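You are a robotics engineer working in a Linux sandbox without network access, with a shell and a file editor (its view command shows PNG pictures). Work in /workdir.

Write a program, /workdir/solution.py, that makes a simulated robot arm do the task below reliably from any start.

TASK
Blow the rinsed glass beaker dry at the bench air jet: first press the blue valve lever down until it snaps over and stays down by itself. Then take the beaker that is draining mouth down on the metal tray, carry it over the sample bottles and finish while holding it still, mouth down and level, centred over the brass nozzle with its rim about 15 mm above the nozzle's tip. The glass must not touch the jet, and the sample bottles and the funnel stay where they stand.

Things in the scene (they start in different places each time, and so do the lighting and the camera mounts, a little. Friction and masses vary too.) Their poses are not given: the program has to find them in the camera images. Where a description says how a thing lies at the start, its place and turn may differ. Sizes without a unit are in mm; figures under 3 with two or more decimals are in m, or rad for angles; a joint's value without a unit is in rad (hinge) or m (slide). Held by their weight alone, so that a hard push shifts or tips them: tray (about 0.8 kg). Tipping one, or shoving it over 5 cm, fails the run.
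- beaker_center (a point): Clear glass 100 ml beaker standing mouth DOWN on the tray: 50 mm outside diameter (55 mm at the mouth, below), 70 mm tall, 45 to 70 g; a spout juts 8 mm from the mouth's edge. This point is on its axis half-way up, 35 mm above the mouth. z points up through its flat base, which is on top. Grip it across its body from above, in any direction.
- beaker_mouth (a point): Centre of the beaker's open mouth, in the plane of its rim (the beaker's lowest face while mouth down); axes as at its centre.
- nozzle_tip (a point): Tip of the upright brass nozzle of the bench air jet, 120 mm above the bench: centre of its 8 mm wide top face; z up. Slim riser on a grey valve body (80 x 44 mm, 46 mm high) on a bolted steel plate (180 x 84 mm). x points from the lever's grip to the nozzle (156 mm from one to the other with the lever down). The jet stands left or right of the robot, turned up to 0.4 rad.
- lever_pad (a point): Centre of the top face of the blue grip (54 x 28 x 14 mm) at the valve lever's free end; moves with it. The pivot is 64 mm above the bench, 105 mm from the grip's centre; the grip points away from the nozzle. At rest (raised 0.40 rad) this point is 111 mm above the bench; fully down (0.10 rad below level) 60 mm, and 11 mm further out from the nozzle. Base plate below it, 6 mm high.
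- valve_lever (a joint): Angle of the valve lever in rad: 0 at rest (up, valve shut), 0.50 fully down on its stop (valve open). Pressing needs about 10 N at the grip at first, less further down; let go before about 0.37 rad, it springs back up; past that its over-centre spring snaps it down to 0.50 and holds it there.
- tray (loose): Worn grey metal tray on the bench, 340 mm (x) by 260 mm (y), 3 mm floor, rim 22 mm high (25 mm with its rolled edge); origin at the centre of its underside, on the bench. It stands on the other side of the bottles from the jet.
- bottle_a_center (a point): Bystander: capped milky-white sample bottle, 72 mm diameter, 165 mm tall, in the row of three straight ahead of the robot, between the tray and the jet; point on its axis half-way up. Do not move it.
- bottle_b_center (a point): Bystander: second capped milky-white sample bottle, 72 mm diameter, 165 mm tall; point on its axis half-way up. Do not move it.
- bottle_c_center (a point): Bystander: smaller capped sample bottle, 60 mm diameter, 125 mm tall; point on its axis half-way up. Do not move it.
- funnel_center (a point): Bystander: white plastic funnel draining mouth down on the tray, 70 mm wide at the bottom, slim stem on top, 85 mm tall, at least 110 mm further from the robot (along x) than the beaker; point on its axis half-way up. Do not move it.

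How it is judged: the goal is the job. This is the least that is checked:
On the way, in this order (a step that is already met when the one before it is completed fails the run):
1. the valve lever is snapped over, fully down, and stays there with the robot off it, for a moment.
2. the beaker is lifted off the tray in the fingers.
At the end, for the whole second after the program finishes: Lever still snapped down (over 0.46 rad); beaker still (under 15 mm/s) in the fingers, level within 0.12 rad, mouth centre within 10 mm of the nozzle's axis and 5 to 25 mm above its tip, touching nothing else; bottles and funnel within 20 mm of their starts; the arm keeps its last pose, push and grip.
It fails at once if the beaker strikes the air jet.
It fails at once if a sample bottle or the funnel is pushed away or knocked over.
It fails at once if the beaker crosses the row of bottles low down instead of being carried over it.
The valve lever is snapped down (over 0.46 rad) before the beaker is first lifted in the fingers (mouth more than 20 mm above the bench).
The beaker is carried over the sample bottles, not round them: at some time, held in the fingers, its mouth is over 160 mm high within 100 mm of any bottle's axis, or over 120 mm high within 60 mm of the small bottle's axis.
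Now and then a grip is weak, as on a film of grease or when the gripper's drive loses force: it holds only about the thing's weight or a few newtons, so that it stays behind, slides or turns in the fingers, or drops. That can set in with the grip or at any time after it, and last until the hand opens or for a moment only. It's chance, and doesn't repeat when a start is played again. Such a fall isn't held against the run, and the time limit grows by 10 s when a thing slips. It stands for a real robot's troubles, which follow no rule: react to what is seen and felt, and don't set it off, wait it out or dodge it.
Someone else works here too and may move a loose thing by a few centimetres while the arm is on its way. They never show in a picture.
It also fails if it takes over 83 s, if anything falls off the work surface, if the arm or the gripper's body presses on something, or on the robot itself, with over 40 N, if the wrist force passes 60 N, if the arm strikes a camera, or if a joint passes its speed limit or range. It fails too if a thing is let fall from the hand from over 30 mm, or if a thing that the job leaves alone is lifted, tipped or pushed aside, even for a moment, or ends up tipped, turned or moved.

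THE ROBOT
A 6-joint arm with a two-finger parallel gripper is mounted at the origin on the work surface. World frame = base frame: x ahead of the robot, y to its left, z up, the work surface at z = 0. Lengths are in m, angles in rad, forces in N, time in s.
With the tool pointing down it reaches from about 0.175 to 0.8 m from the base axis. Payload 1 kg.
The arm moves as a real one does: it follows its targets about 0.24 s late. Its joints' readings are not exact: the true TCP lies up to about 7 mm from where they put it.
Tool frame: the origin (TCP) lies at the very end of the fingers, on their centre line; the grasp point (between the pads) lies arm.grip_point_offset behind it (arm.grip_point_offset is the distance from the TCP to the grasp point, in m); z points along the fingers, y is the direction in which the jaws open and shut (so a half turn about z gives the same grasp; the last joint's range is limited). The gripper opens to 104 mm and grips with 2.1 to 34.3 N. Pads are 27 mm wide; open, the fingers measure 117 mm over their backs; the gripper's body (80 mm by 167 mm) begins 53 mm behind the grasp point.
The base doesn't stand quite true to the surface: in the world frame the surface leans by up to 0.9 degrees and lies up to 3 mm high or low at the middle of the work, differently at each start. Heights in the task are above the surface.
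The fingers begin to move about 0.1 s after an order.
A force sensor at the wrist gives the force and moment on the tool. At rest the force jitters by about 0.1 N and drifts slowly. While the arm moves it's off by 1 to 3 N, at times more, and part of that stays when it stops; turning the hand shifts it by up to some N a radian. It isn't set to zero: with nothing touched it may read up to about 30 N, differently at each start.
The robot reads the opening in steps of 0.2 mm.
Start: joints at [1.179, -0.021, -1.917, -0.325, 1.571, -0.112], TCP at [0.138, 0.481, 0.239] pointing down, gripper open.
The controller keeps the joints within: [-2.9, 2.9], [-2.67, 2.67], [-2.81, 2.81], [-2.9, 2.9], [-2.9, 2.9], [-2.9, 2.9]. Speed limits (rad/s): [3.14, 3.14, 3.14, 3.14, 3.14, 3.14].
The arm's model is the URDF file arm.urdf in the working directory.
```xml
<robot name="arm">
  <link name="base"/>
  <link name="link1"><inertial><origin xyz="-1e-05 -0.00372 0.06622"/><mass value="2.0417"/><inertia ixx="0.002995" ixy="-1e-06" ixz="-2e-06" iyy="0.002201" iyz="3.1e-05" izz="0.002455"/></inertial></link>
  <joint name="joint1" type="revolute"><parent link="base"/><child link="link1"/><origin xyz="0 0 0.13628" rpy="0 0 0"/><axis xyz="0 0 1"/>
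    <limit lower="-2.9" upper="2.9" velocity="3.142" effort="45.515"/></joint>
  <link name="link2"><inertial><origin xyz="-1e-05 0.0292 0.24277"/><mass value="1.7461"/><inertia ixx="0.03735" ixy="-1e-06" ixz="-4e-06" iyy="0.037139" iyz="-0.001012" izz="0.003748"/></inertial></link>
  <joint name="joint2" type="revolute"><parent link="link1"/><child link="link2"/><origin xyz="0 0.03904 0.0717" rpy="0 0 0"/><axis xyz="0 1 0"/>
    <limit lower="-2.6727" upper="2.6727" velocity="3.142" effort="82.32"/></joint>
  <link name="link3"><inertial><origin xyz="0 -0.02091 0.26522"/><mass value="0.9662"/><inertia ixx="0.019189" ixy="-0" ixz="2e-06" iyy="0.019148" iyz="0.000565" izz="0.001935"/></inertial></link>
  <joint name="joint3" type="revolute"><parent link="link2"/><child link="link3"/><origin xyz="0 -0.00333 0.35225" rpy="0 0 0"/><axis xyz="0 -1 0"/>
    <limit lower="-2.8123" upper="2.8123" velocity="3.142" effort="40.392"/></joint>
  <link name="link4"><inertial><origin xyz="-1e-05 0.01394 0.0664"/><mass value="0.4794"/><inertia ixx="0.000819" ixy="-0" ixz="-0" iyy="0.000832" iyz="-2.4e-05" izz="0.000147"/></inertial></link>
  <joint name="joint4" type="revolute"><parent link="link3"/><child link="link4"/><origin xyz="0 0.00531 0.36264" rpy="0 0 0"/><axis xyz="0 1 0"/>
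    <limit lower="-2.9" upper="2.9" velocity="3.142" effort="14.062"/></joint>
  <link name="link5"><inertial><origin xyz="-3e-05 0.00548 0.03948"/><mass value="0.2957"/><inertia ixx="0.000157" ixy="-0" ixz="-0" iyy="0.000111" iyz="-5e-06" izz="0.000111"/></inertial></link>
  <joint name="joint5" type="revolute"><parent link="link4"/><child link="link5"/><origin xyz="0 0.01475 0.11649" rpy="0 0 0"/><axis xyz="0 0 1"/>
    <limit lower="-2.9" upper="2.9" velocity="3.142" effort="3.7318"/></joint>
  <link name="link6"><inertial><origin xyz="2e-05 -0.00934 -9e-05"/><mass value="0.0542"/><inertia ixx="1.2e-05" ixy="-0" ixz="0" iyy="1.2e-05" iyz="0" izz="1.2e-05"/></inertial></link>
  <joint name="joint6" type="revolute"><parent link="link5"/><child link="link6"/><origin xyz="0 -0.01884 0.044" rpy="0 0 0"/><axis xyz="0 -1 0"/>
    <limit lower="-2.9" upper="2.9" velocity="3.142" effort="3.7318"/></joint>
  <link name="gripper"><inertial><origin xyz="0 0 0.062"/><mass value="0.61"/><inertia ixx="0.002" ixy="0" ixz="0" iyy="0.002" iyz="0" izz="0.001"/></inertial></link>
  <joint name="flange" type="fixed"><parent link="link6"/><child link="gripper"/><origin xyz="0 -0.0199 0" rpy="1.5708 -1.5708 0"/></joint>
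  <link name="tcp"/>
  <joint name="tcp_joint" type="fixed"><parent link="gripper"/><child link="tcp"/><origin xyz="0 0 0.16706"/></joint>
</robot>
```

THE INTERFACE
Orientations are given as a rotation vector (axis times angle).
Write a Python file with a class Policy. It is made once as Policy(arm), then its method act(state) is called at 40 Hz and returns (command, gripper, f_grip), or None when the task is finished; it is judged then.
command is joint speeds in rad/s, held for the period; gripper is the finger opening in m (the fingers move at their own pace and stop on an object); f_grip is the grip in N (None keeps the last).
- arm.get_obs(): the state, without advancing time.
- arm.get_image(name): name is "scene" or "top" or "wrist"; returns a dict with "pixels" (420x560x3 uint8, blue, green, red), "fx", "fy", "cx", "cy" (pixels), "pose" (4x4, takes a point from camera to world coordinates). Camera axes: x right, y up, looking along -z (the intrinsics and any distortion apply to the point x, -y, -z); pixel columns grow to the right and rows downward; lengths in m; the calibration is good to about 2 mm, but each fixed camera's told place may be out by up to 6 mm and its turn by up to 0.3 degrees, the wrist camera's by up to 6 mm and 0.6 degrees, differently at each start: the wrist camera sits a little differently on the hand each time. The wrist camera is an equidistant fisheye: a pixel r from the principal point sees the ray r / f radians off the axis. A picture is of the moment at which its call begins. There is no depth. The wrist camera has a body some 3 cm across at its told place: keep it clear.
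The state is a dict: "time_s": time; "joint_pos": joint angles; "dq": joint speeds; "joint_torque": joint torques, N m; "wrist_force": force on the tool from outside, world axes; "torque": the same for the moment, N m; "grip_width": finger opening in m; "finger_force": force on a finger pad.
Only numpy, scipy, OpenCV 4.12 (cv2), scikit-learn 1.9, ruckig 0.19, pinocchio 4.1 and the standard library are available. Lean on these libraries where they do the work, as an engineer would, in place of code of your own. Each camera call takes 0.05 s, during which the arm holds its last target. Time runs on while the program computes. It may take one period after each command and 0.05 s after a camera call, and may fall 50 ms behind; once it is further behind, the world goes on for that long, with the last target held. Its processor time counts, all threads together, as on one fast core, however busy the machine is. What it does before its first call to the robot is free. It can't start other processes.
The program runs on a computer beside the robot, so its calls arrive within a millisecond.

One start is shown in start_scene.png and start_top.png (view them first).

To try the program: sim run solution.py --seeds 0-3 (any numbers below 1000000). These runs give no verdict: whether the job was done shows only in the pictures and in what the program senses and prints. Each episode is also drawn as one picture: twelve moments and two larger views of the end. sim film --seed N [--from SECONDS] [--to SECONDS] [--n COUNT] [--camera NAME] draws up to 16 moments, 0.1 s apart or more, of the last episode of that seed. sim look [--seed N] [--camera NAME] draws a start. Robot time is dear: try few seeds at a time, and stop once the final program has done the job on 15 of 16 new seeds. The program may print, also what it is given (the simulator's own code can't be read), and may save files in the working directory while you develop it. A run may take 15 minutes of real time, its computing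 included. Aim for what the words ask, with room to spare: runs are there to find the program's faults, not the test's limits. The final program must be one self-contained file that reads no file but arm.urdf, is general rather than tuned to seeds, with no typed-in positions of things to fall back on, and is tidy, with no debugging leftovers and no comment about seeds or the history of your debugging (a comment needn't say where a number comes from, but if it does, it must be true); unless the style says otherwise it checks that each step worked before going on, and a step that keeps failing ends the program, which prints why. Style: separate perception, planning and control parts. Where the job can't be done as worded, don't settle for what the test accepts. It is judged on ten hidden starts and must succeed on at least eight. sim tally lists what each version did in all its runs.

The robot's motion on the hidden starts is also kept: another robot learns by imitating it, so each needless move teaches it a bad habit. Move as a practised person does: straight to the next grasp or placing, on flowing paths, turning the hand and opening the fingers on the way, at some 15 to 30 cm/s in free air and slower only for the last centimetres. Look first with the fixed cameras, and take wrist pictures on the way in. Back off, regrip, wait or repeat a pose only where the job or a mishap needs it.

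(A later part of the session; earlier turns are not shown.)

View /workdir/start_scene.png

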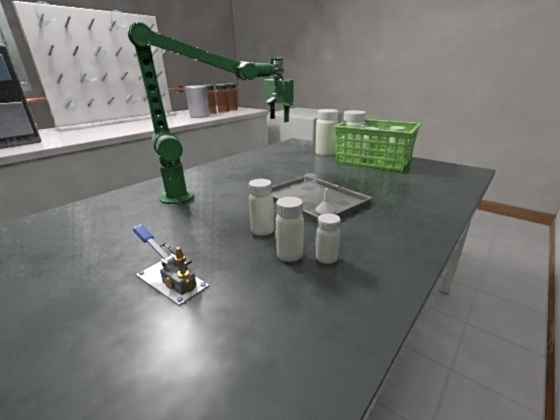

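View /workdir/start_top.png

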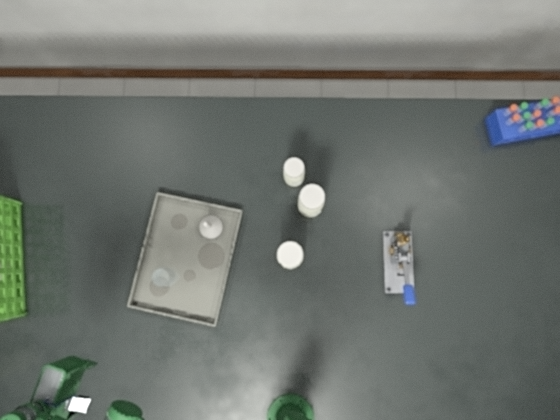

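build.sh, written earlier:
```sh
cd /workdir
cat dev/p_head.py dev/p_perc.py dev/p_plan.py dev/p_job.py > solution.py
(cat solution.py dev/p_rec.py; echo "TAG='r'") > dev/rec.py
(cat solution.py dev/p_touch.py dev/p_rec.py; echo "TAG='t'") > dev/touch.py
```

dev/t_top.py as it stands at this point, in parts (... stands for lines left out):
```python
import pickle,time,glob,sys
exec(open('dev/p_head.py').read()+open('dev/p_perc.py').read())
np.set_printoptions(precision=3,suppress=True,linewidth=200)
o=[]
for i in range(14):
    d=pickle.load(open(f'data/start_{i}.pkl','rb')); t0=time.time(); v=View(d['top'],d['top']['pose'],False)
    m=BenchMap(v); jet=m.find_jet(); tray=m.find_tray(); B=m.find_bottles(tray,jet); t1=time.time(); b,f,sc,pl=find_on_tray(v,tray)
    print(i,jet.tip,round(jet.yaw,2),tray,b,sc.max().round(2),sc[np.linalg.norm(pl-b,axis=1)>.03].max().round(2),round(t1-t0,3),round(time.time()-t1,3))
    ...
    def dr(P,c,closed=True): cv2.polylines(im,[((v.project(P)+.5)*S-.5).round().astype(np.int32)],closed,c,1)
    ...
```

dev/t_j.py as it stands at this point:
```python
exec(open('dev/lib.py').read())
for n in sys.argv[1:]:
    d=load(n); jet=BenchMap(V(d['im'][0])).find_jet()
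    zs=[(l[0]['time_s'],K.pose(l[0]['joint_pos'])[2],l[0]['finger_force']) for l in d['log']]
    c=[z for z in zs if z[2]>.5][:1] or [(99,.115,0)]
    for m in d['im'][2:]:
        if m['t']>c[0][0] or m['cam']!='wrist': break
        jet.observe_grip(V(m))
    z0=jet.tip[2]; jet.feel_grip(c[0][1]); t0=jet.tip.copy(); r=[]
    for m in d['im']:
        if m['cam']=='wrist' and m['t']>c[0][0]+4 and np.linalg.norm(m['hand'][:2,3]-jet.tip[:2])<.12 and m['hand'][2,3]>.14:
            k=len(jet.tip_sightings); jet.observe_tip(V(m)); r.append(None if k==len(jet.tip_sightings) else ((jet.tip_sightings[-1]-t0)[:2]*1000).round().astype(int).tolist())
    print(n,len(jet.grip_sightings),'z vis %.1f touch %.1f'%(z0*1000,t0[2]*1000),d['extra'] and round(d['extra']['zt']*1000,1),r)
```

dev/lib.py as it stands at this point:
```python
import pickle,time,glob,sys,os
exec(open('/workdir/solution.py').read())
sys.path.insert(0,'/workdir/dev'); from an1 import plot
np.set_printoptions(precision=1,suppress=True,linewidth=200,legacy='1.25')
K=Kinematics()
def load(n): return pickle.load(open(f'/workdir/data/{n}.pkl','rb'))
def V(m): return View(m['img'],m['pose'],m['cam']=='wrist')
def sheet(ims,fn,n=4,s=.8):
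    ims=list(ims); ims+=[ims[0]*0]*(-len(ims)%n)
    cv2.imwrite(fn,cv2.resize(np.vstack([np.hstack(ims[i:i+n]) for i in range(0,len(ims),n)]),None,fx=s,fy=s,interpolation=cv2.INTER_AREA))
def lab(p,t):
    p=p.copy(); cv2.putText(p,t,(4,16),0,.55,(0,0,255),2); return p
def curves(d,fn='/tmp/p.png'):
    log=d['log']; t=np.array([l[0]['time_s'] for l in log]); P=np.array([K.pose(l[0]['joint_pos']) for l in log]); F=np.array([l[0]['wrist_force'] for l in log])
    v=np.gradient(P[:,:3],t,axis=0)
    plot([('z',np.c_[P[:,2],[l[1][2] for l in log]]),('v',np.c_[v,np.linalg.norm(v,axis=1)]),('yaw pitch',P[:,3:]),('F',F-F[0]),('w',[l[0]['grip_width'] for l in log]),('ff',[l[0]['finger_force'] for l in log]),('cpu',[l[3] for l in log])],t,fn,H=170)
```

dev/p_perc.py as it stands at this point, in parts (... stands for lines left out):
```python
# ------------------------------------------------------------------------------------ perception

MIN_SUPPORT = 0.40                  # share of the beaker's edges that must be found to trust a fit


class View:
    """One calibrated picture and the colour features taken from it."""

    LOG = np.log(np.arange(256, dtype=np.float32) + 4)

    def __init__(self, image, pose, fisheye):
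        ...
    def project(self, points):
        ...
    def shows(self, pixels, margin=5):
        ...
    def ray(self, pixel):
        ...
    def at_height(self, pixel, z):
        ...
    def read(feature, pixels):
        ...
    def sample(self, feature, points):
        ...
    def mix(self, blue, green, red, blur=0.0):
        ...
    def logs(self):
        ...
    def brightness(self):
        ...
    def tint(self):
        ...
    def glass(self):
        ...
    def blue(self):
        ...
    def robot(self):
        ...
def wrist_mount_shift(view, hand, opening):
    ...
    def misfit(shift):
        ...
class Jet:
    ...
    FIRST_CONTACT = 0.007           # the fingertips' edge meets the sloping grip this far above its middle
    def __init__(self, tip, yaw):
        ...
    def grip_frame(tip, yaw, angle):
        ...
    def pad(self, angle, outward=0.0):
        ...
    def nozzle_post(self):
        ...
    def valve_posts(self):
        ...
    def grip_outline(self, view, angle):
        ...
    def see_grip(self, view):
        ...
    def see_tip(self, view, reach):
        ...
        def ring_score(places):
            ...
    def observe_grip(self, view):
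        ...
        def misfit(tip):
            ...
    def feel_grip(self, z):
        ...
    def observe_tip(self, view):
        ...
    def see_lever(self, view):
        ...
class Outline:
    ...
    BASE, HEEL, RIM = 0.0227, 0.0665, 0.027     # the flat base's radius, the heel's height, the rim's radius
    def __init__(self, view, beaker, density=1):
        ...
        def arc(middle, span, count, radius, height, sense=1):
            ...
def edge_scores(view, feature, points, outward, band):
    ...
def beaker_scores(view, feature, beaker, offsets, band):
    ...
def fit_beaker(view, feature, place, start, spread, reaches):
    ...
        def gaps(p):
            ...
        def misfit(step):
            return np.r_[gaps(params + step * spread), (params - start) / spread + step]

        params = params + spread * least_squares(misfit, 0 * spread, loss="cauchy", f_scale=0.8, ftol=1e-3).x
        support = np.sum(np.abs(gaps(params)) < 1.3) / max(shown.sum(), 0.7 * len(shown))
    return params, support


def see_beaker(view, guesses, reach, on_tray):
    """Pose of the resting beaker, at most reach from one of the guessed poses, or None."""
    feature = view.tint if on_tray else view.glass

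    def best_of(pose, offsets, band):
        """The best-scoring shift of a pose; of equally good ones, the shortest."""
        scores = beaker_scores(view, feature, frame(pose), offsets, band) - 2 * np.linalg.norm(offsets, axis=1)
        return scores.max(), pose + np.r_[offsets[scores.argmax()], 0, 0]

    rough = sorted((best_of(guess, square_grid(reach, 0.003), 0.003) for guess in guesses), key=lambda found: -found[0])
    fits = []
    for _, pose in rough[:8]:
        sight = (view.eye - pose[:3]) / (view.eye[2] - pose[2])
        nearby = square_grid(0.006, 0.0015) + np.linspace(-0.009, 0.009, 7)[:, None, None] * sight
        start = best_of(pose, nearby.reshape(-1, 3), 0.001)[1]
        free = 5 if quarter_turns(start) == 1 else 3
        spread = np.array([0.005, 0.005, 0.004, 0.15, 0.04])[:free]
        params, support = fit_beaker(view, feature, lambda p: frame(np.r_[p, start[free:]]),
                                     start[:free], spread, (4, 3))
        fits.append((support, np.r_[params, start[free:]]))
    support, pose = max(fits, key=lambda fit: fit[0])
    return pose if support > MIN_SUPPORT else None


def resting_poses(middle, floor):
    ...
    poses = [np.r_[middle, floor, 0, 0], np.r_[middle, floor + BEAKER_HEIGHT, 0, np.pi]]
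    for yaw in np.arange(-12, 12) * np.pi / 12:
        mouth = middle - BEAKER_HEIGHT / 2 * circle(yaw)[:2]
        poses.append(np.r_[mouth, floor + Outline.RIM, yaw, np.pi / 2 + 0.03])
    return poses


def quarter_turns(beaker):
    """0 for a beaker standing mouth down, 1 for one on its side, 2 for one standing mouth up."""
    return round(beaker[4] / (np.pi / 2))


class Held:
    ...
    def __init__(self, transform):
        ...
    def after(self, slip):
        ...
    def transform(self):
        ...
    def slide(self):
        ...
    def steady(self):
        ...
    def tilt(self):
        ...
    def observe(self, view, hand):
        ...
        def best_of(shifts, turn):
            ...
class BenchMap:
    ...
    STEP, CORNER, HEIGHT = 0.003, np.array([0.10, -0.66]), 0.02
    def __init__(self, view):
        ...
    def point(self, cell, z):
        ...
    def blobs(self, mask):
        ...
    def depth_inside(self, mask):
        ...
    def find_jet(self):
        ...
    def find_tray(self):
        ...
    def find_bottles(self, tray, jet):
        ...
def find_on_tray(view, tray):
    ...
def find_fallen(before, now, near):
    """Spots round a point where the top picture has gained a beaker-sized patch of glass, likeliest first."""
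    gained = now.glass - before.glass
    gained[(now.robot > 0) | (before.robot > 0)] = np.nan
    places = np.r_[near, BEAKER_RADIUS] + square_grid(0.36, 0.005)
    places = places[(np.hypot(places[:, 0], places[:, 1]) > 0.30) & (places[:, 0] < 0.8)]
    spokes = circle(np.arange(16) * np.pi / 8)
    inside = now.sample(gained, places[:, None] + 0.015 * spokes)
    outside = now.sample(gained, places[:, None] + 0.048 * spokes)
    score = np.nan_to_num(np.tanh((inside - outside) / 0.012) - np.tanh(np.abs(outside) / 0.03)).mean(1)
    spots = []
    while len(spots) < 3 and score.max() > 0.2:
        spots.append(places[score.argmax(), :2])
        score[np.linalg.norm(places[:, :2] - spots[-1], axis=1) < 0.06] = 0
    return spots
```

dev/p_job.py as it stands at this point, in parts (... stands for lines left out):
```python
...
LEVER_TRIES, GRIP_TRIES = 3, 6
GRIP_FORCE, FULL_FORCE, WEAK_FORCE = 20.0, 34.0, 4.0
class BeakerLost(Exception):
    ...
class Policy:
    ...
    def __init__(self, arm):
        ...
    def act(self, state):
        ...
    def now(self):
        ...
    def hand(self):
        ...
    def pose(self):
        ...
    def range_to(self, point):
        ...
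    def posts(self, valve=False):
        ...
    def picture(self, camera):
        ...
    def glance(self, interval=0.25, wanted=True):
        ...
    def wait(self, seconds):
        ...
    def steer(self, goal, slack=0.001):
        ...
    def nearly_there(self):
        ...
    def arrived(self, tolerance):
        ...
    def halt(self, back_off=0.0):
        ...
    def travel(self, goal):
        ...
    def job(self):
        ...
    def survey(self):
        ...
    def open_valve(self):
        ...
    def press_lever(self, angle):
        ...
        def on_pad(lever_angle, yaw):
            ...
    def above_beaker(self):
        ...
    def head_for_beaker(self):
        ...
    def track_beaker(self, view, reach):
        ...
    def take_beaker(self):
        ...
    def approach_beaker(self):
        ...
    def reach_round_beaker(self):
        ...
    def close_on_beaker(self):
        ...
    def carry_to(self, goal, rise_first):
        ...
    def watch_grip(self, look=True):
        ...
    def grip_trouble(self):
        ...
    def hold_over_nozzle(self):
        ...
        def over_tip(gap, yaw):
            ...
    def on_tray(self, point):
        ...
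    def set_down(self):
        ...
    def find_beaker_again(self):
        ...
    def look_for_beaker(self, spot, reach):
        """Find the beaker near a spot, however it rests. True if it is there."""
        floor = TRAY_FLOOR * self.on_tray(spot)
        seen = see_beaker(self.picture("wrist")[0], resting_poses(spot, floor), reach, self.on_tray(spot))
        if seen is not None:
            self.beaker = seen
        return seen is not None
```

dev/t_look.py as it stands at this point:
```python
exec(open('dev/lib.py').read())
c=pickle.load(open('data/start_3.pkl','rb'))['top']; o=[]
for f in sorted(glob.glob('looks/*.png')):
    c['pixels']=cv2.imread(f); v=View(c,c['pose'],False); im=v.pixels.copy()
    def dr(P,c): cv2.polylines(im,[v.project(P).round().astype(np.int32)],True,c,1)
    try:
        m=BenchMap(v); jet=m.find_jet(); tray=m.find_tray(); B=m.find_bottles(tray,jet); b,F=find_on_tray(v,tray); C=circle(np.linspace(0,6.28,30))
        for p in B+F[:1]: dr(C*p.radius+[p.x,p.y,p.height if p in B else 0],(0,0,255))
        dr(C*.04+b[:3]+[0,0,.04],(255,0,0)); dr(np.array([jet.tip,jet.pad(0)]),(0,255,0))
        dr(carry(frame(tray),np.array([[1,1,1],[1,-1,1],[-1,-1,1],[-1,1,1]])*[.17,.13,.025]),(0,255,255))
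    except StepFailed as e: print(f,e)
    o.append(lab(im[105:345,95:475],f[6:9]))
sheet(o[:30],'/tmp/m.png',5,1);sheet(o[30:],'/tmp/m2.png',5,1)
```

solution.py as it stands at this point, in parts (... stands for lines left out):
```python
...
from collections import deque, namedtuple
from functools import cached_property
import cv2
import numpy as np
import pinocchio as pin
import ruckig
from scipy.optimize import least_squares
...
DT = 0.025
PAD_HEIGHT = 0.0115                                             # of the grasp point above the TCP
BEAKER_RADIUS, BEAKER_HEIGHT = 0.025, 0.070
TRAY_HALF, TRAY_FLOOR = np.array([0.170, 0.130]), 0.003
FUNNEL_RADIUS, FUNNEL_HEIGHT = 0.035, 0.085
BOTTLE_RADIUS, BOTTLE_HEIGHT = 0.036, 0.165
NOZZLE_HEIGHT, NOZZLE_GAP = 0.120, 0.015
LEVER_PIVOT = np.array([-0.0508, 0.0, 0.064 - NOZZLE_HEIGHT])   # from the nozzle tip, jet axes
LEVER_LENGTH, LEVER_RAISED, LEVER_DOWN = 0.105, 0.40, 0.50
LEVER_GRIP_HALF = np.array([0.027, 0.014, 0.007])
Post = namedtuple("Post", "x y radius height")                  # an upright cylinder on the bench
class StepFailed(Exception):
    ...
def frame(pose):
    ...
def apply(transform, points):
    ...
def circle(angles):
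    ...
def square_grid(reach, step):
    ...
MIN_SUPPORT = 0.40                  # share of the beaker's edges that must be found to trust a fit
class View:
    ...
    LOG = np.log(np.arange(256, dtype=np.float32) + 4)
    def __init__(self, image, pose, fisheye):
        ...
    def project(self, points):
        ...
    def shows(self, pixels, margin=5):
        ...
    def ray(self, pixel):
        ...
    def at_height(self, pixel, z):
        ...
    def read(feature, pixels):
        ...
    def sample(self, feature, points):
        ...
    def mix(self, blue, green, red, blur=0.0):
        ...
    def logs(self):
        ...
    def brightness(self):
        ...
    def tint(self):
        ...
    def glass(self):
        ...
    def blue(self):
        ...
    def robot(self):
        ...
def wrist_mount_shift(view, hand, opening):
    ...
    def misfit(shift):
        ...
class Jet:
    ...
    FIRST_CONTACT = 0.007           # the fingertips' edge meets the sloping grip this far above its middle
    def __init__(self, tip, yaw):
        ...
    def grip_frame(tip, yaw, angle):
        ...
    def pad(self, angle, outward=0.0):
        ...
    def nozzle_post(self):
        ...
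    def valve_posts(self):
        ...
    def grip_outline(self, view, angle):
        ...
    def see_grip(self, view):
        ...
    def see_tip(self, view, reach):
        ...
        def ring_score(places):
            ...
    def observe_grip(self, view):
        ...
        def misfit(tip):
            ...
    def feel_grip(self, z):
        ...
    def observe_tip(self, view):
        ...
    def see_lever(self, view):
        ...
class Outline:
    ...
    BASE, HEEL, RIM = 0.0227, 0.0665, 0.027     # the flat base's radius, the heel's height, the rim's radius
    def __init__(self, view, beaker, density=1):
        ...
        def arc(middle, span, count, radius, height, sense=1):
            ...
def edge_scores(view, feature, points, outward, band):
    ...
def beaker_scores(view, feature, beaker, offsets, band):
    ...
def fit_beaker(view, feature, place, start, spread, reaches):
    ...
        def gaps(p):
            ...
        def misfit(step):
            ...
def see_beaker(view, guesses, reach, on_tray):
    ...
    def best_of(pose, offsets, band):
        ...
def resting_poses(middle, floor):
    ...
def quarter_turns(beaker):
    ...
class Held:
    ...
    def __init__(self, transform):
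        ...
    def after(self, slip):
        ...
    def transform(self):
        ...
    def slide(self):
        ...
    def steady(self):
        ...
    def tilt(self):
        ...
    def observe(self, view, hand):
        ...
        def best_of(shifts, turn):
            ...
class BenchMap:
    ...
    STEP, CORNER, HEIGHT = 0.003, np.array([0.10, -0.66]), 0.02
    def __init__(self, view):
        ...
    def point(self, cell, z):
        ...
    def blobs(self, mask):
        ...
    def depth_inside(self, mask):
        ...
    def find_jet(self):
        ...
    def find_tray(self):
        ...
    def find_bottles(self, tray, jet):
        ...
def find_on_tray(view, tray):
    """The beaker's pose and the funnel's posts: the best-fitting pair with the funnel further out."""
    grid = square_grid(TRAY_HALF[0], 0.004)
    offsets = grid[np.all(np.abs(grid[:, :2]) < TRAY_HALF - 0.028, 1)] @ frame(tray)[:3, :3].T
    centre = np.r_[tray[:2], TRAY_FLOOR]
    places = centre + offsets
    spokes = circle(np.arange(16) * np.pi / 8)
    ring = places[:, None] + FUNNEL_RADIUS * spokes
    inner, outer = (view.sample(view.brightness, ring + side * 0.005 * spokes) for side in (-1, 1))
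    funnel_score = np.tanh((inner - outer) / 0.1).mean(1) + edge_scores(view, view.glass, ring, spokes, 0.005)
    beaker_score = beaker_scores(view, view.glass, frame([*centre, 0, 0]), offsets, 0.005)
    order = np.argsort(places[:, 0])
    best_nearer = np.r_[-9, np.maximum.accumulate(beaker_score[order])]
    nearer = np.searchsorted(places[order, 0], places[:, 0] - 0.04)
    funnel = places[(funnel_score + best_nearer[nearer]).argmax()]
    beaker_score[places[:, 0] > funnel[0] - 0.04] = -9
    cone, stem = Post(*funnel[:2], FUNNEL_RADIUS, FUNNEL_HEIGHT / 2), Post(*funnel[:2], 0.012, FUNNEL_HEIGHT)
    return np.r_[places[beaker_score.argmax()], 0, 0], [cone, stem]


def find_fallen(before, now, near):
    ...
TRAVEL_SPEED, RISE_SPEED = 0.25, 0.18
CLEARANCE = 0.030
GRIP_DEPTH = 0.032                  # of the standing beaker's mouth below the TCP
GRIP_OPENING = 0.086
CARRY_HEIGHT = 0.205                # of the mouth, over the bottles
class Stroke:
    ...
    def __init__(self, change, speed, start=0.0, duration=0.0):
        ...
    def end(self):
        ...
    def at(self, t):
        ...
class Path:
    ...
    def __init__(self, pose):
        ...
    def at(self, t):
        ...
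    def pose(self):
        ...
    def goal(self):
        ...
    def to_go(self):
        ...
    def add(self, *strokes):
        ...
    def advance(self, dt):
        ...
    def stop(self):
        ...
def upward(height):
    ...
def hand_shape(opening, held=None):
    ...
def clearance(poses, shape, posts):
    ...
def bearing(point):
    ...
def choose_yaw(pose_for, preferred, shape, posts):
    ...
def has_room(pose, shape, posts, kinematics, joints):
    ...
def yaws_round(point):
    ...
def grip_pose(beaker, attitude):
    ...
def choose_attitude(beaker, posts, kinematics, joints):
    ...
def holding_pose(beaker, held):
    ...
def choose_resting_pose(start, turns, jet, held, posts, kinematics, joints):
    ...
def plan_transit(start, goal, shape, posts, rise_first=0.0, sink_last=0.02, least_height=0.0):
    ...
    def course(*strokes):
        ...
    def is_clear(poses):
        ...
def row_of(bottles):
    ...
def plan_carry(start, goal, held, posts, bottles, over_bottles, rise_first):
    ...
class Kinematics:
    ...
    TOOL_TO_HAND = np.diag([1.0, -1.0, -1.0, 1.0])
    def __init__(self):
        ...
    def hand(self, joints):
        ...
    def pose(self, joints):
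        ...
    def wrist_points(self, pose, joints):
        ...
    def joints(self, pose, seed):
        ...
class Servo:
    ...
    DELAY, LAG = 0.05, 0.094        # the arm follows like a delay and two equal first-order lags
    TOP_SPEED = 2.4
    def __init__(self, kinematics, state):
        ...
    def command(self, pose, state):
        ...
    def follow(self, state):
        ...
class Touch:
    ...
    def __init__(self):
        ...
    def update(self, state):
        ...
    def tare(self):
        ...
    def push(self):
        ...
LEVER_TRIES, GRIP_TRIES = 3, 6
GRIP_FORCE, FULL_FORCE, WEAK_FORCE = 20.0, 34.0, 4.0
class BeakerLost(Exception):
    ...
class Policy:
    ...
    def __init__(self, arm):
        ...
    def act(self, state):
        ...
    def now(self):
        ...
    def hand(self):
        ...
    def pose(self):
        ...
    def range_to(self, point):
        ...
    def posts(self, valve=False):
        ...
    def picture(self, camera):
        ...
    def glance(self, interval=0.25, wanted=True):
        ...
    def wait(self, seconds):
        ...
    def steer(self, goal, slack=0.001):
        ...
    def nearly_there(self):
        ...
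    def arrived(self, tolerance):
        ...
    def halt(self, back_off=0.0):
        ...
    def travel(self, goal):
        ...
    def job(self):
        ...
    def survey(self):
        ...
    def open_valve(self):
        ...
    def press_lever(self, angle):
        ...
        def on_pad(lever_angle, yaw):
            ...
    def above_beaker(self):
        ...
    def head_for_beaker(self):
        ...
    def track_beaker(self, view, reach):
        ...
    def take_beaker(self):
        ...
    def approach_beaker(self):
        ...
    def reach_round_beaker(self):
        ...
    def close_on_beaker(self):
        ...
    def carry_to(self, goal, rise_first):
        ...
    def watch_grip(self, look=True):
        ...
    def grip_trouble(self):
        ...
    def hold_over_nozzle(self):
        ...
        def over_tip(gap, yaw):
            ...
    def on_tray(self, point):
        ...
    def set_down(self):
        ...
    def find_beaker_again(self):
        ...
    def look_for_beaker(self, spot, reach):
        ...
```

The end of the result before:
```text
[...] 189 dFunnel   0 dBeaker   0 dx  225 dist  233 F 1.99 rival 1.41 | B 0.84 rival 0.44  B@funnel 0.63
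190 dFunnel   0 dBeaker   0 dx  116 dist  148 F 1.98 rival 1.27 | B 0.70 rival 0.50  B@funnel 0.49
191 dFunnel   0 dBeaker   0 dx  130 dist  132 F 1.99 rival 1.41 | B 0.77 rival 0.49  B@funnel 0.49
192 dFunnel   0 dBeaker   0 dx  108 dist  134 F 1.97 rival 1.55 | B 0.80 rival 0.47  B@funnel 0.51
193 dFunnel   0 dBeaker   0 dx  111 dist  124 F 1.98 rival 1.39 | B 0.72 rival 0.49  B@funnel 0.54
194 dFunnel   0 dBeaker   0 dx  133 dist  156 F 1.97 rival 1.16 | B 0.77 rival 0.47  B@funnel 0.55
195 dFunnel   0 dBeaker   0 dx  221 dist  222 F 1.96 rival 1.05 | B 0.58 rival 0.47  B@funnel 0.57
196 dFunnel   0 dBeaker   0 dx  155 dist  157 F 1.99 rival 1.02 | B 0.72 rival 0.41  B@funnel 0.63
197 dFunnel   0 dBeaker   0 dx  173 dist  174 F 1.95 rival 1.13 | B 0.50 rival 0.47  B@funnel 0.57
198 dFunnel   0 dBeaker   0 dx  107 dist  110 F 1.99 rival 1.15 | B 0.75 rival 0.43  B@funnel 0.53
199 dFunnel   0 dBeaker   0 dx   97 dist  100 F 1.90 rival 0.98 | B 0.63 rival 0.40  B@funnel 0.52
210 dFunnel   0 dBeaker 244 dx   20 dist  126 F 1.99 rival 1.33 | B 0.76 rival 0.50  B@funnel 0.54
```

```bash
cd /workdir && python3 - <<'E'
s=open('dev/p_perc.py').read()
a=s.index('    order = np.argsort(places[:, 0])'); b=s.index('    cone, stem = Post')
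s=s[:a]+'''    funnel = places[funnel_score.argmax()]
    beaker_score[np.linalg.norm(places - funnel, axis=1) < FUNNEL_RADIUS + BEAKER_RADIUS - 0.005] = -1
'''+s[b:]
s=s.replace('''"""The beaker's pose and the funnel's posts: the best-fitting pair with the funnel further out."""''','''"""The beaker's pose and the funnel's posts. The funnel is the plainer to see, so it is placed first."""''')
open('dev/p_perc.py','w').write(s)
E
sh dev/build.sh
cat > dev/t_sup.py <<'E'
src=open('dev/lib.py').read().replace("exec(open('/workdir/solution.py').read())","exec(open('/workdir/solution.py').read().replace('return pose if support > MIN_SUPPORT else None','return pose,support'))")
exec(src)
np.set_printoptions(precision=3)
print('--- mishap runs: pictures with the hand open and the beaker fallen')
for f in sorted(glob.glob('data/d_*.pkl')):
    d=pickle.load(open(f,'rb')); ims=d['im']; tray=BenchMap(V(ims[0])).find_tray()
    on=lambda p: bool(np.all(np.abs(apply(np.linalg.inv(frame(tray)), np.r_[p[:2], 0])[:2]) < TRAY_HALF))
    for i in range(2,len(ims)-1):
        m,n=ims[i],ims[i+1]
        if m['cam']=='wrist' and m['op']>0.08 and np.shape(n['beaker'])==(5,) and np.shape(m['beaker'])==(5,) and (np.linalg.norm(n['beaker'][:2]-m['beaker'][:2])>.02 or quarter_turns(n['beaker'])!=quarter_turns(m['beaker'])):
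            b=n['beaker']; mid=apply(frame(b),np.array([0,0,.035]))[:2]
            p,s=see_beaker(V(m),resting_poses(mid,TRAY_FLOOR*on(mid)),.024,on(mid)); print(f,round(m['t'],1),'z %.2f'%m['hand'][2,3],on(mid),p,'%.2f'%s)
print('--- empty spots')
rng=np.random.default_rng(0)
for f in sorted(glob.glob('data/r_*.pkl')):
    d=pickle.load(open(f,'rb')); ims=d['im']; tray=BenchMap(V(ims[0])).find_tray()
    c=[m for m in ims[2:] if m['cam']=='wrist' and m['op']>0.08 and m['held'] is None and m['hand'][2,3]>.11 and np.linalg.norm(m['hand'][:2,3]-m['beaker'][:2])<.15]
    if not c: continue
    m=c[-1]; v=V(m); out=[]
    for k in range(30):
        sp=apply(frame(tray),np.r_[rng.uniform(-1,1,2)*(TRAY_HALF-.03),0])[:2]
        if np.linalg.norm(sp-m['beaker'][:2])>.14 and len(out)<4:
            p,s=see_beaker(v,resting_poses(sp,TRAY_FLOOR),.054,True); out.append('%d:%.2f'%(quarter_turns(p),s))
    t=time.process_time(); p,s=see_beaker(v,resting_poses(m['beaker'][:2],TRAY_FLOOR),.054,True)
    print(f,'true %d:%.2f'%(quarter_turns(p),s),'false',out,'%.2fs'%(time.process_time()-t))
E
python3 dev/t_sup.py
```

```text
--- mishap runs: pictures with the hand open and the beaker fallen
data/d_1108.pkl 12.0 z 0.13 True [0.462 0.268 0.026 2.096 1.641] 0.92
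data/d_1108.pkl 12.3 z 0.13 True [0.483 0.281 0.027 2.123 1.644] 0.94
data/d_1108.pkl 15.3 z 0.04 False [ 0.538 -0.155  0.027 -2.88   1.601] 0.00
data/d_2384.pkl 15.6 z 0.20 False [ 0.567  0.078  0.028 -1.806  1.545] 0.92
data/d_2384.pkl 18.6 z 0.04 False [ 0.654 -0.175  0.021  2.391  1.605] 0.45
data/d_2513.pkl 11.3 z 0.13 True [0.485 0.215 0.027 1.673 1.605] 0.59
data/d_2513.pkl 13.8 z 0.12 True [ 0.506  0.243 -0.001  0.     0.   ] 0.80
data/d_2513.pkl 15.3 z 0.04 False [ 0.358 -0.154  0.07   0.     3.142] 0.00
data/d_2513.pkl 24.6 z 0.13 False [ 0.343 -0.118  0.023 -1.486  1.601] 0.98
data/d_2513.pkl 27.4 z 0.04 False [ 0.344 -0.119  0.025 -1.502  1.617] 0.59
data/d_3919.pkl 15.1 z 0.20 False [ 0.65  -0.075 -0.004  0.     0.   ] 0.89
--- empty spots
data/r_0560.pkl true 0:0.86 false ['0:0.23', '0:0.23', '1:0.35', '1:0.35'] 0.50s
data/r_1205.pkl true 0:0.79 false ['1:0.00', '1:0.00', '1:0.00', '1:0.00'] 0.52s
data/r_1342.pkl true 0:0.74 false ['1:0.00', '1:0.00', '1:0.00', '1:0.00'] 0.50s
data/r_1608.pkl true 0:0.69 false ['1:0.00', '1:0.44', '1:0.43', '1:0.00'] 0.50s
data/r_1665.pkl true 0:0.68 false ['1:0.32', '1:0.32', '1:0.33', '1:0.00'] 0.53s
data/r_1688.pkl true 0:0.85 false ['1:0.00', '1:0.26', '1:0.29', '1:0.00'] 0.41s
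data/r_1750.pkl true 0:0.78 false ['0:0.00', '1:0.37', '1:0.39', '1:0.00'] 0.46s
data/r_1840.pkl true 0:0.88 false ['1:0.33', '1:0.33', '1:0.37'] 0.38s
data/r_2384.pkl true 0:0.83 false ['1:0.28', '0:0.44', '1:0.42', '2:0.47'] 0.38s
data/r_2513.pkl true 0:0.78 false ['1:0.38', '1:0.38', '1:0.38', '1:0.42'] 0.46s
data/r_3919.pkl true 0:0.89 false ['0:0.32', '1:0.34', '0:0.35', '0:0.36'] 0.55s
```

```bash
cd /workdir && python3 - <<'E'
def sub(f,a,b):
    s=open(f).read(); assert s.count(a)==1,(f,a); open(f,'w').write(s.replace(a,b))
P='dev/p_perc.py'; J='dev/p_job.py'
sub(P,'''to trust a fit
''','''to trust a fit
SEARCH_SUPPORT = 0.55               # the same when many poses are tried, as chance fits are then likelier
''') if 'to trust a fit\n' in open(P).read() else print('const elsewhere')
sub(P,'def see_beaker(view, guesses, reach, on_tray):','def see_beaker(view, guesses, reach, on_tray, least_support=MIN_SUPPORT):')
sub(P,'return pose if support > MIN_SUPPORT else None','return pose if support > least_support else None')
sub(P,'''def quarter_turns(beaker):''','''def search_tray(view, tray, funnel):
    """Pose of the beaker if it stands mouth down anywhere on the tray, or None."""
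    tiles = np.array([[x, y, TRAY_FLOOR] for x in (-0.1, 0, 0.1) for y in (-0.05, 0.05)])
    seen = see_beaker(view, np.pad(apply(frame(tray), tiles), ((0, 0), (0, 2))), 0.051, True, SEARCH_SUPPORT)
    return None if seen is None or np.hypot(seen[0] - funnel.x, seen[1] - funnel.y) < funnel.radius else seen


def quarter_turns(beaker):''')
sub(P,'''    places = places[(np.hypot(places[:, 0], places[:, 1]) > 0.30) & (places[:, 0] < 0.8)]
''','''    reach = np.hypot(places[:, 0], places[:, 1])
    places = places[(reach > 0.30) & (reach < 0.78) & (np.abs(places[:, 1]) < 0.6)]
''')
s=open(J).read(); a=s.index('        """Find the beaker near a spot, however it rests.')
s=s[:a]+'''        """Find the beaker near a spot, however it rests, or else standing on the tray. True if it is found."""
        view, on_tray = self.picture("wrist")[0], self.on_tray(spot)
        seen = see_beaker(view, resting_poses(spot, TRAY_FLOOR * on_tray), reach, on_tray, SEARCH_SUPPORT)
        if seen is None:
            seen = search_tray(view, self.tray, self.funnel[0])
        if seen is not None:
            self.beaker = seen
        return seen is not None
'''
open(J,'w').write(s)
E
sh dev/build.sh
cat > dev/t_st.py <<'E'
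exec(open('dev/lib.py').read())
np.set_printoptions(precision=3)
for f in sorted(glob.glob('data/r_*.pkl')):
    d=pickle.load(open(f,'rb')); ims=d['im']; v0=V(ims[0]); tray=BenchMap(v0).find_tray(); b,F=find_on_tray(v0,tray)
    c=[m for m in ims[2:] if m['cam']=='wrist' and m['held'] is None and m['hand'][2,3]>.11 and np.linalg.norm(m['hand'][:2,3]-m['beaker'][:2])<.2]
    out=[]
    for m in c[:1]+c[-1:]:
        t=time.process_time(); s=search_tray(V(m),tray,F[0]); out.append(None if s is None else '%.0fmm'%(1e3*np.linalg.norm(s[:2]-b[:2])))
    e=[m for m in ims[2:] if m['cam']=='wrist' and m['held'] is not None and m['hand'][2,3]>.15][:3]
    print(f,out,'%.2fs'%(time.process_time()-t),'empty tray:',[search_tray(V(m),tray,F[0]) for m in e])
E
python3 dev/t_st.py; sed -i 's/carry(/apply(/' dev/t_look.py; python3 - <<'E'
exec(open('/workdir/dev/lib.py').read())
c=pickle.load(open('data/start_3.pkl','rb'))['top']; o=[]
for f in sorted(glob.glob('looks/*.png'))[60:]:
    c['pixels']=cv2.imread(f); v=View(c,c['pose'],False); im=v.pixels.copy()
    def dr(P,c): cv2.polylines(im,[v.project(P).round().astype(np.int32)],True,c,1)
    try:
        m=BenchMap(v); jet=m.find_jet(); tray=m.find_tray(); B=m.find_bottles(tray,jet); b,F=find_on_tray(v,tray); C=circle(np.linspace(0,6.28,30))
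        for p in B+F[:1]: dr(C*p.radius+[p.x,p.y,p.height if p in B else 0],(0,0,255))
        dr(C*.04+b[:3]+[0,0,.04],(255,0,0)); dr(np.array([jet.tip,jet.pad(0)]),(0,255,0))
    except StepFailed as e: print(f,e)
    o.append(lab(im[105:345,95:475],f[6:9]))
sheet(o[:21],'/tmp/m.png',4,1);sheet(o[21:],'/tmp/m2.png',4,1)
E
```

View /tmp/m.png

View /tmp/m2.png

```text
data/r_0560.pkl ['7mm', '7mm'] 0.19s empty tray: [None, None, None]
data/r_1108.pkl [] 0.82s empty tray: []
data/r_1127.pkl [] 1.02s empty tray: [array([0.474, 0.288, 0.003, 0.   , 0.   ]), array([ 0.474,  0.292, -0.002,  0.   ,  0.   ]), None]
data/r_1205.pkl ['2mm', '2mm'] 0.18s empty tray: [None, None, None]
data/r_1342.pkl ['5mm', '4mm'] 0.19s empty tray: [None, None, None]
data/r_1608.pkl ['17mm', '16mm'] 0.22s empty tray: [None, None, None]
data/r_1626.pkl [] 0.99s empty tray: [None, None, None]
data/r_1665.pkl ['8mm', '9mm'] 0.20s empty tray: [None, None, None]
data/r_1688.pkl ['8mm', '7mm'] 0.21s empty tray: [None, None, None]
data/r_1750.pkl ['6mm', '5mm'] 0.19s empty tray: [None, None, None]
data/r_1840.pkl ['4mm', '5mm'] 0.22s empty tray: [None, None, None]
data/r_1995.pkl [] 1.04s empty tray: [None, None, None]
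data/r_1998.pkl [] 1.88s empty tray: [None, None, None]
data/r_2024.pkl [] 2.67s empty tray: [None, None, None]
data/r_2309.pkl [] 3.49s empty tray: [None, None, None]
data/r_2384.pkl ['6mm', '6mm'] 0.18s empty tray: [None, None, None]
data/r_2473.pkl [] 0.95s empty tray: [array([0.451, 0.308, 0.007, 0.   , 0.   ]), None, None]
data/r_2513.pkl ['2mm', '2mm'] 0.23s empty tray: [None, None, None]
data/r_3792.pkl [] 0.97s empty tray: [None, None, None]
data/r_3919.pkl ['6mm', '8mm'] 0.21s empty tray: [None, None, None]
looks/177.png the air jet is not in the top picture
```

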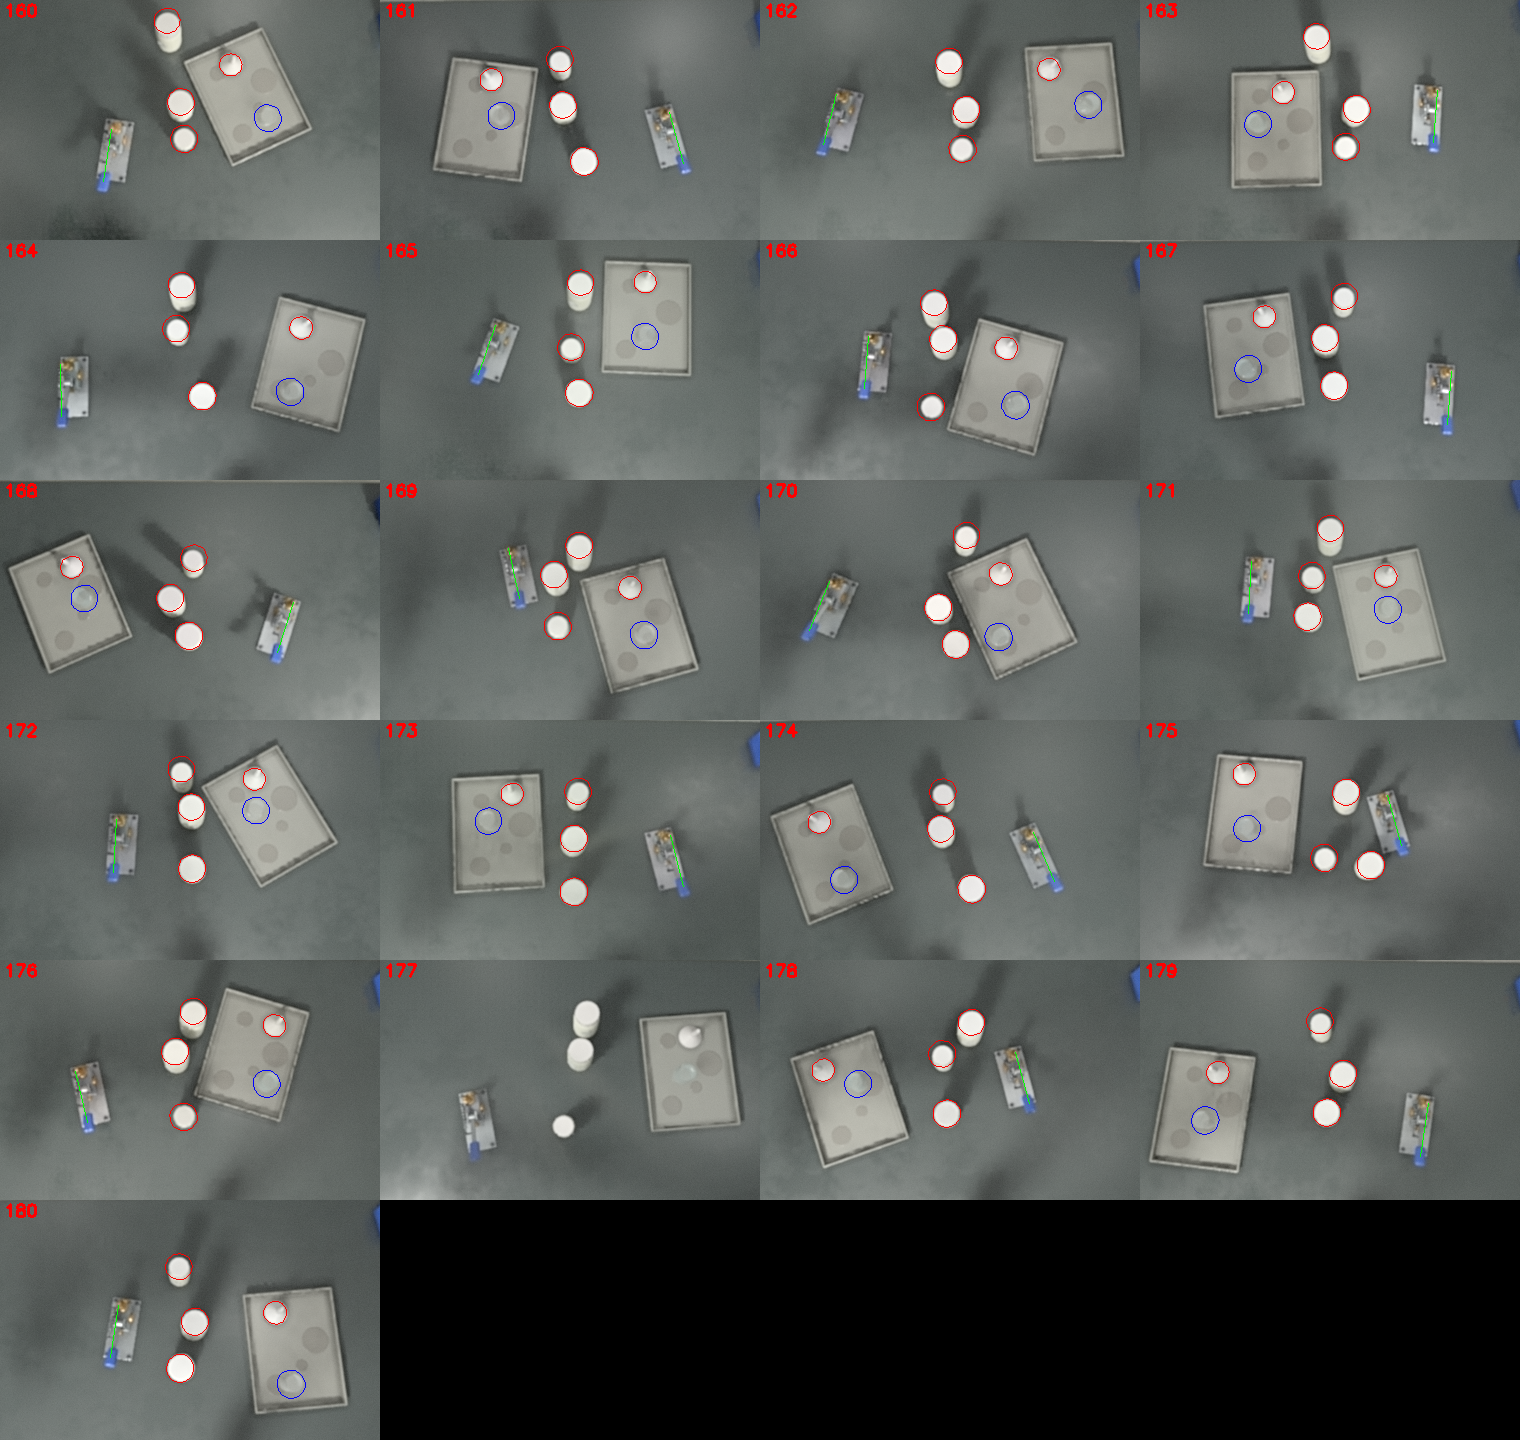

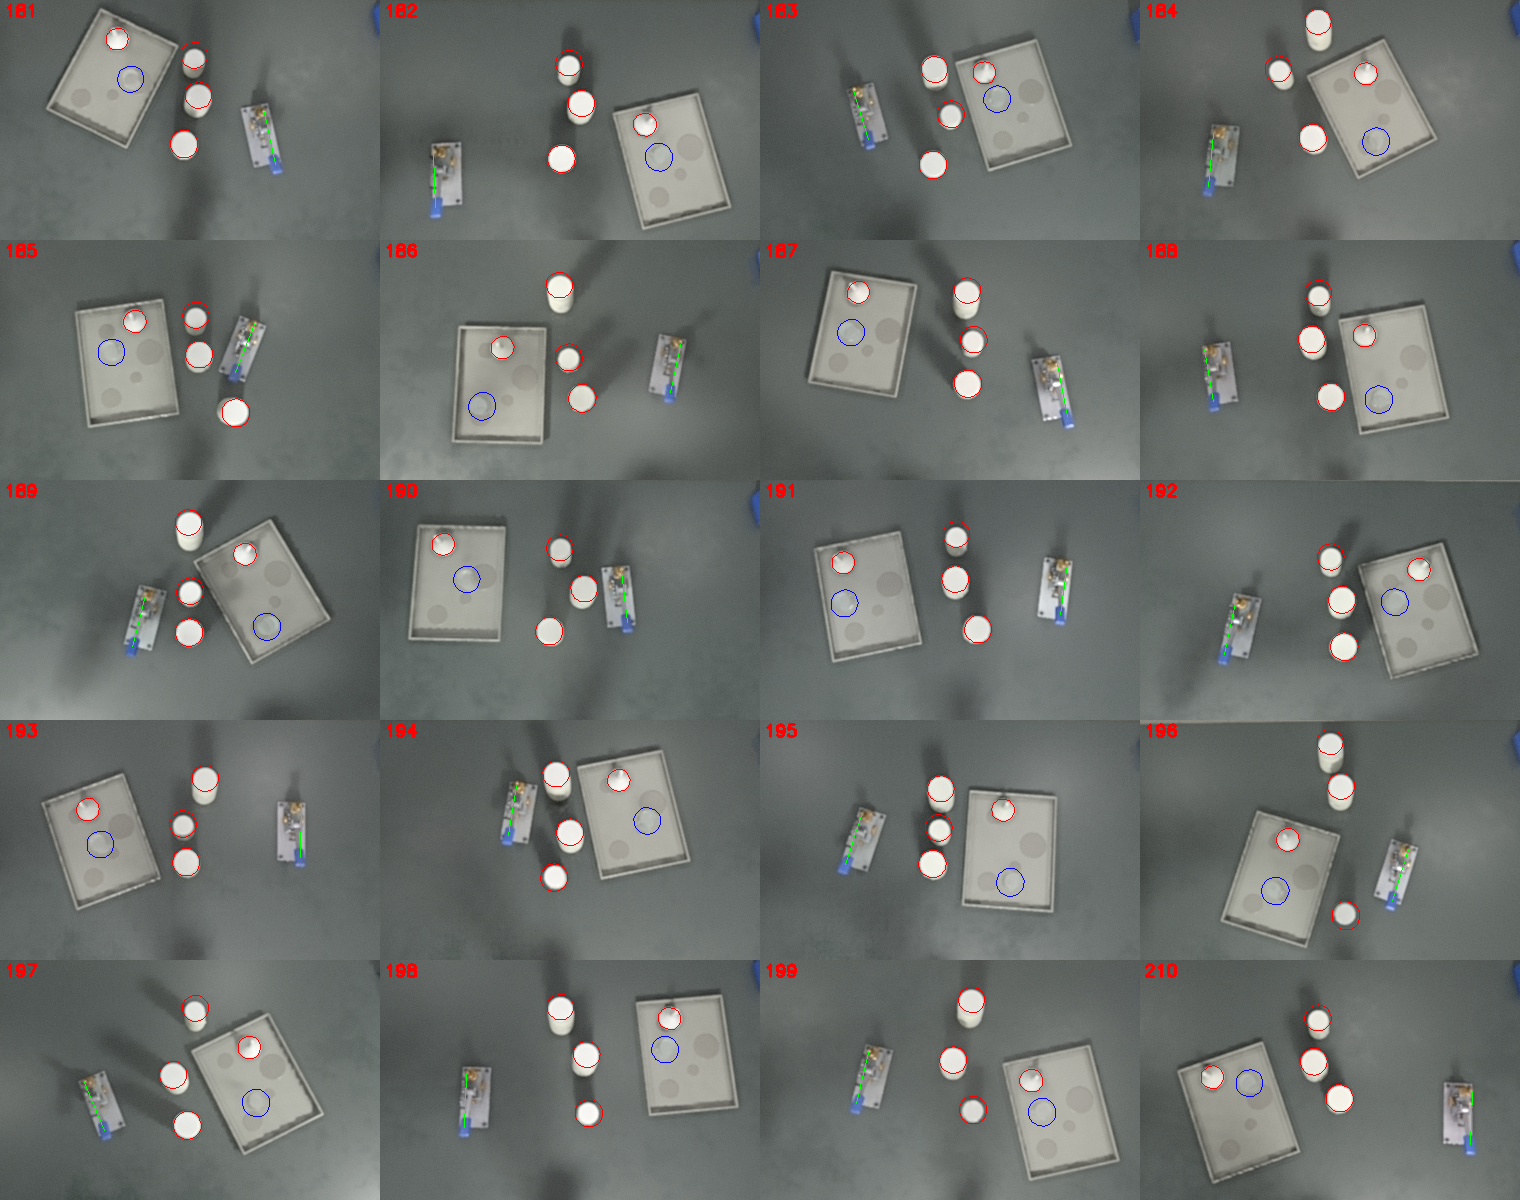

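```bash
cd /workdir && python3 - <<'E'
exec(open('/workdir/dev/lib.py').read())
np.set_printoptions(precision=3)
c=pickle.load(open('data/start_3.pkl','rb'))['top']; rows=[]
for f in sorted(glob.glob('looks/*.png')):
    c['pixels']=cv2.imread(f); v=View(c,c['pose'],False); m=BenchMap(v)
    B=v.read(v.mix(1,0,-1,blur=.7),m.pixels)
    r=[]
    for th in (.15,.2,.25,.33):
        r.append([int(a*1e6) for a,cell in m.blobs(B>th) if a>.0004])
    rows.append((B[B>.15].size and np.percentile(B[B>.15],80),np.median(B),f[6:9],r))
rows.sort()
for r in rows[:10]+rows[-4:]: print('%.2f %.2f'%r[:2],*r[2:])
print('extra blobs at .2:',[(r[2],r[3][1]) for r in rows if len(r[3][1])>1], 'range',min(r[3][1][0] for r in rows),max(r[3][1][0] for r in rows))
cv2.imwrite('/tmp/z.png',np.hstack([cv2.resize(cv2.imread('looks/177.png')[220:320,140:240],None,fx=5,fy=5)]+[cv2.resize([m for m in load(n)['im'][2:] if m['cam']=='wrist' and m['held'] is not None and m['hand'][2,3]>.15][0]['img']['pixels'],(666,500)) for n in ('r_1127','r_2473')]))
E
```

View /tmp/z.png

```text
0.70 0.02 100 [[12348, 2538], [11376, 2259], [10755, 2061], [9801, 1710]]
0.71 0.03 197 [[8478, 2448], [7803, 2169], [7389, 1881], [6813, 1638]]
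0.71 0.03 171 [[10656, 2511], [9603, 2151], [9108, 1998], [8370, 1611]]
0.72 0.03 183 [[15012, 2457], [13599, 2169], [12015, 531, 1908], [10881, 414, 1584]]
0.73 0.03 193 [[11340, 2340], [10512, 2025], [9909, 1800], [9207, 1440]]
0.74 0.03 130 [[14895, 2448], [13653, 2133], [11979, 639, 1917], [10800, 468, 1620]]
0.76 0.04 190 [[15327, 2574], [13410, 540, 2277], [12528, 441, 2016], [11376, 1701]]
0.76 0.02 102 [[14292, 2259], [13068, 1953], [12087, 1791], [10989, 1503]]
0.76 0.03 146 [[15534, 2655], [14229, 2394], [12600, 567, 2034], [11448, 423, 1737]]
0.76 0.02 173 [[15678, 2646], [14418, 2313], [12546, 810, 2088], [11340, 621, 1710]]
0.91 0.02 187 [[7209, 2457], [6795, 2160], [6471, 1845], [6120, 1539]]
0.92 0.03 189 [[9162, 2628], [7533, 2322], [6777, 2151], [6255, 1845]]
0.94 0.03 180 [[14157, 2799], [12528, 2484], [11556, 2250], [10746, 1944]]
0.95 0.02 101 [[7056, 2826], [6624, 2574], [6372, 2367], [6021, 1988]]
extra blobs at .2: [('100', [11376, 2259]), ('197', [7803, 2169]), ('171', [9603, 2151]), ('183', [13599, 2169]), ('193', [10512, 2025]), ('130', [13653, 2133]), ('190', [13410, 540, 2277]), ('102', [13068, 1953]), ('146', [14229, 2394]), ('173', [14418, 2313]), ('121', [13113, 2313]), ('133', [10368, 2205]), ('184', [11394, 2340]), ('126', [8919, 2034]), ('161', [12015, 2241]), ('196', [13059, 2097]), ('127', [13518, 2250]), ('169', [11439, 1899]), ('111', [12987, 2151]), ('103', [8847, 2169]), ('138', [12339, 2358]), ('125', [8181, 2421]), ('112', [10332, 2169]), ('174', [9612, 2421]), ('153', [13041, 2250]), ('195', [11304, 2565]), ('132', [11745, 2160]), ('140', [12780, 2367]), ('128', [9963, 2358]), ('154', [13752, 2133]), ('179', [12861, 2313]), ('152', [8883, 2367]), ('120', [12573, 2223]), ('166', [13590, 2313]), ('199', [7821, 2304]), ('177', [11655, 1611]), ('116', [8622, 2241]), ('155', [13212, 2331]), ('156', [10584, 2286]), ('165', [11808, 2520]), ('185', [9936, 2016]), ('175', [8010, 2376]), ('144', [13581, 2313]), ('137', [9207, 2052]),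 ('145', [11898, 2223]), ('151', [10962, 1962]), ('181', [11187, 2340]), ('142', [8010, 2430]), ('178', [13824, 2124]), ('157', [14139, 2592]), ('139', [12087, 2277]), ('107', [12735, 2439]), ('147', [11394, 2295]), ('159', [10944, 2403]), ('168', [12681, 2133]), ('158', [11799, 2250]), ('188', [11151, 2196]), ('186', [12456, 2007]), ('149', [10917, 2196]), ('109', [13491, 2700]), ('167', [11925, 2385]), ('150', [10575, 2106]), ('160', [11565, 2610]), ('113', [10188, 2178]), ('118', [6273, 2106]), ('117', [11862, 2448]), ('119', [6885, 2502]), ('170', [10548, 2610]), ('104', [11439, 2367]), ('182', [13122, 2502]), ('198', [9828, 2349]), ('163', [7497, 2205]), ('115', [7659, 2358]), ('106', [10827, 2196]), ('162', [11394, 2403]), ('148', [12384, 2628]), ('123', [13347, 2124]), ('135', [15102, 2349]), ('134', [12843, 2187]), ('176', [14778, 2124]), ('129', [9333, 2331]), ('124', [8154, 2061]), ('131', [8676, 2061]), ('210', [11457, 2394]), ('136', [8910, 2250]), ('122', [10188, 2214]), ('105', [9864, 2376]), ('164', [8667, 2358]), ('143', [6804, 2169]), ('108', [10665, 2619]), ('172', [9234, 2430]), ('194', [10206, 2259]), ('192', [12753, 2484]), ('191', [9063, 2052]), ('110', [9927, 2205]), ('114', [10539, 2574]), ('141', [8541, 2556]), ('187', [6795, 2160]), ('189', [7533, 2322]), ('180', [12528, 2484]), ('101', [6624, 2574])] range 6273 15102
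```

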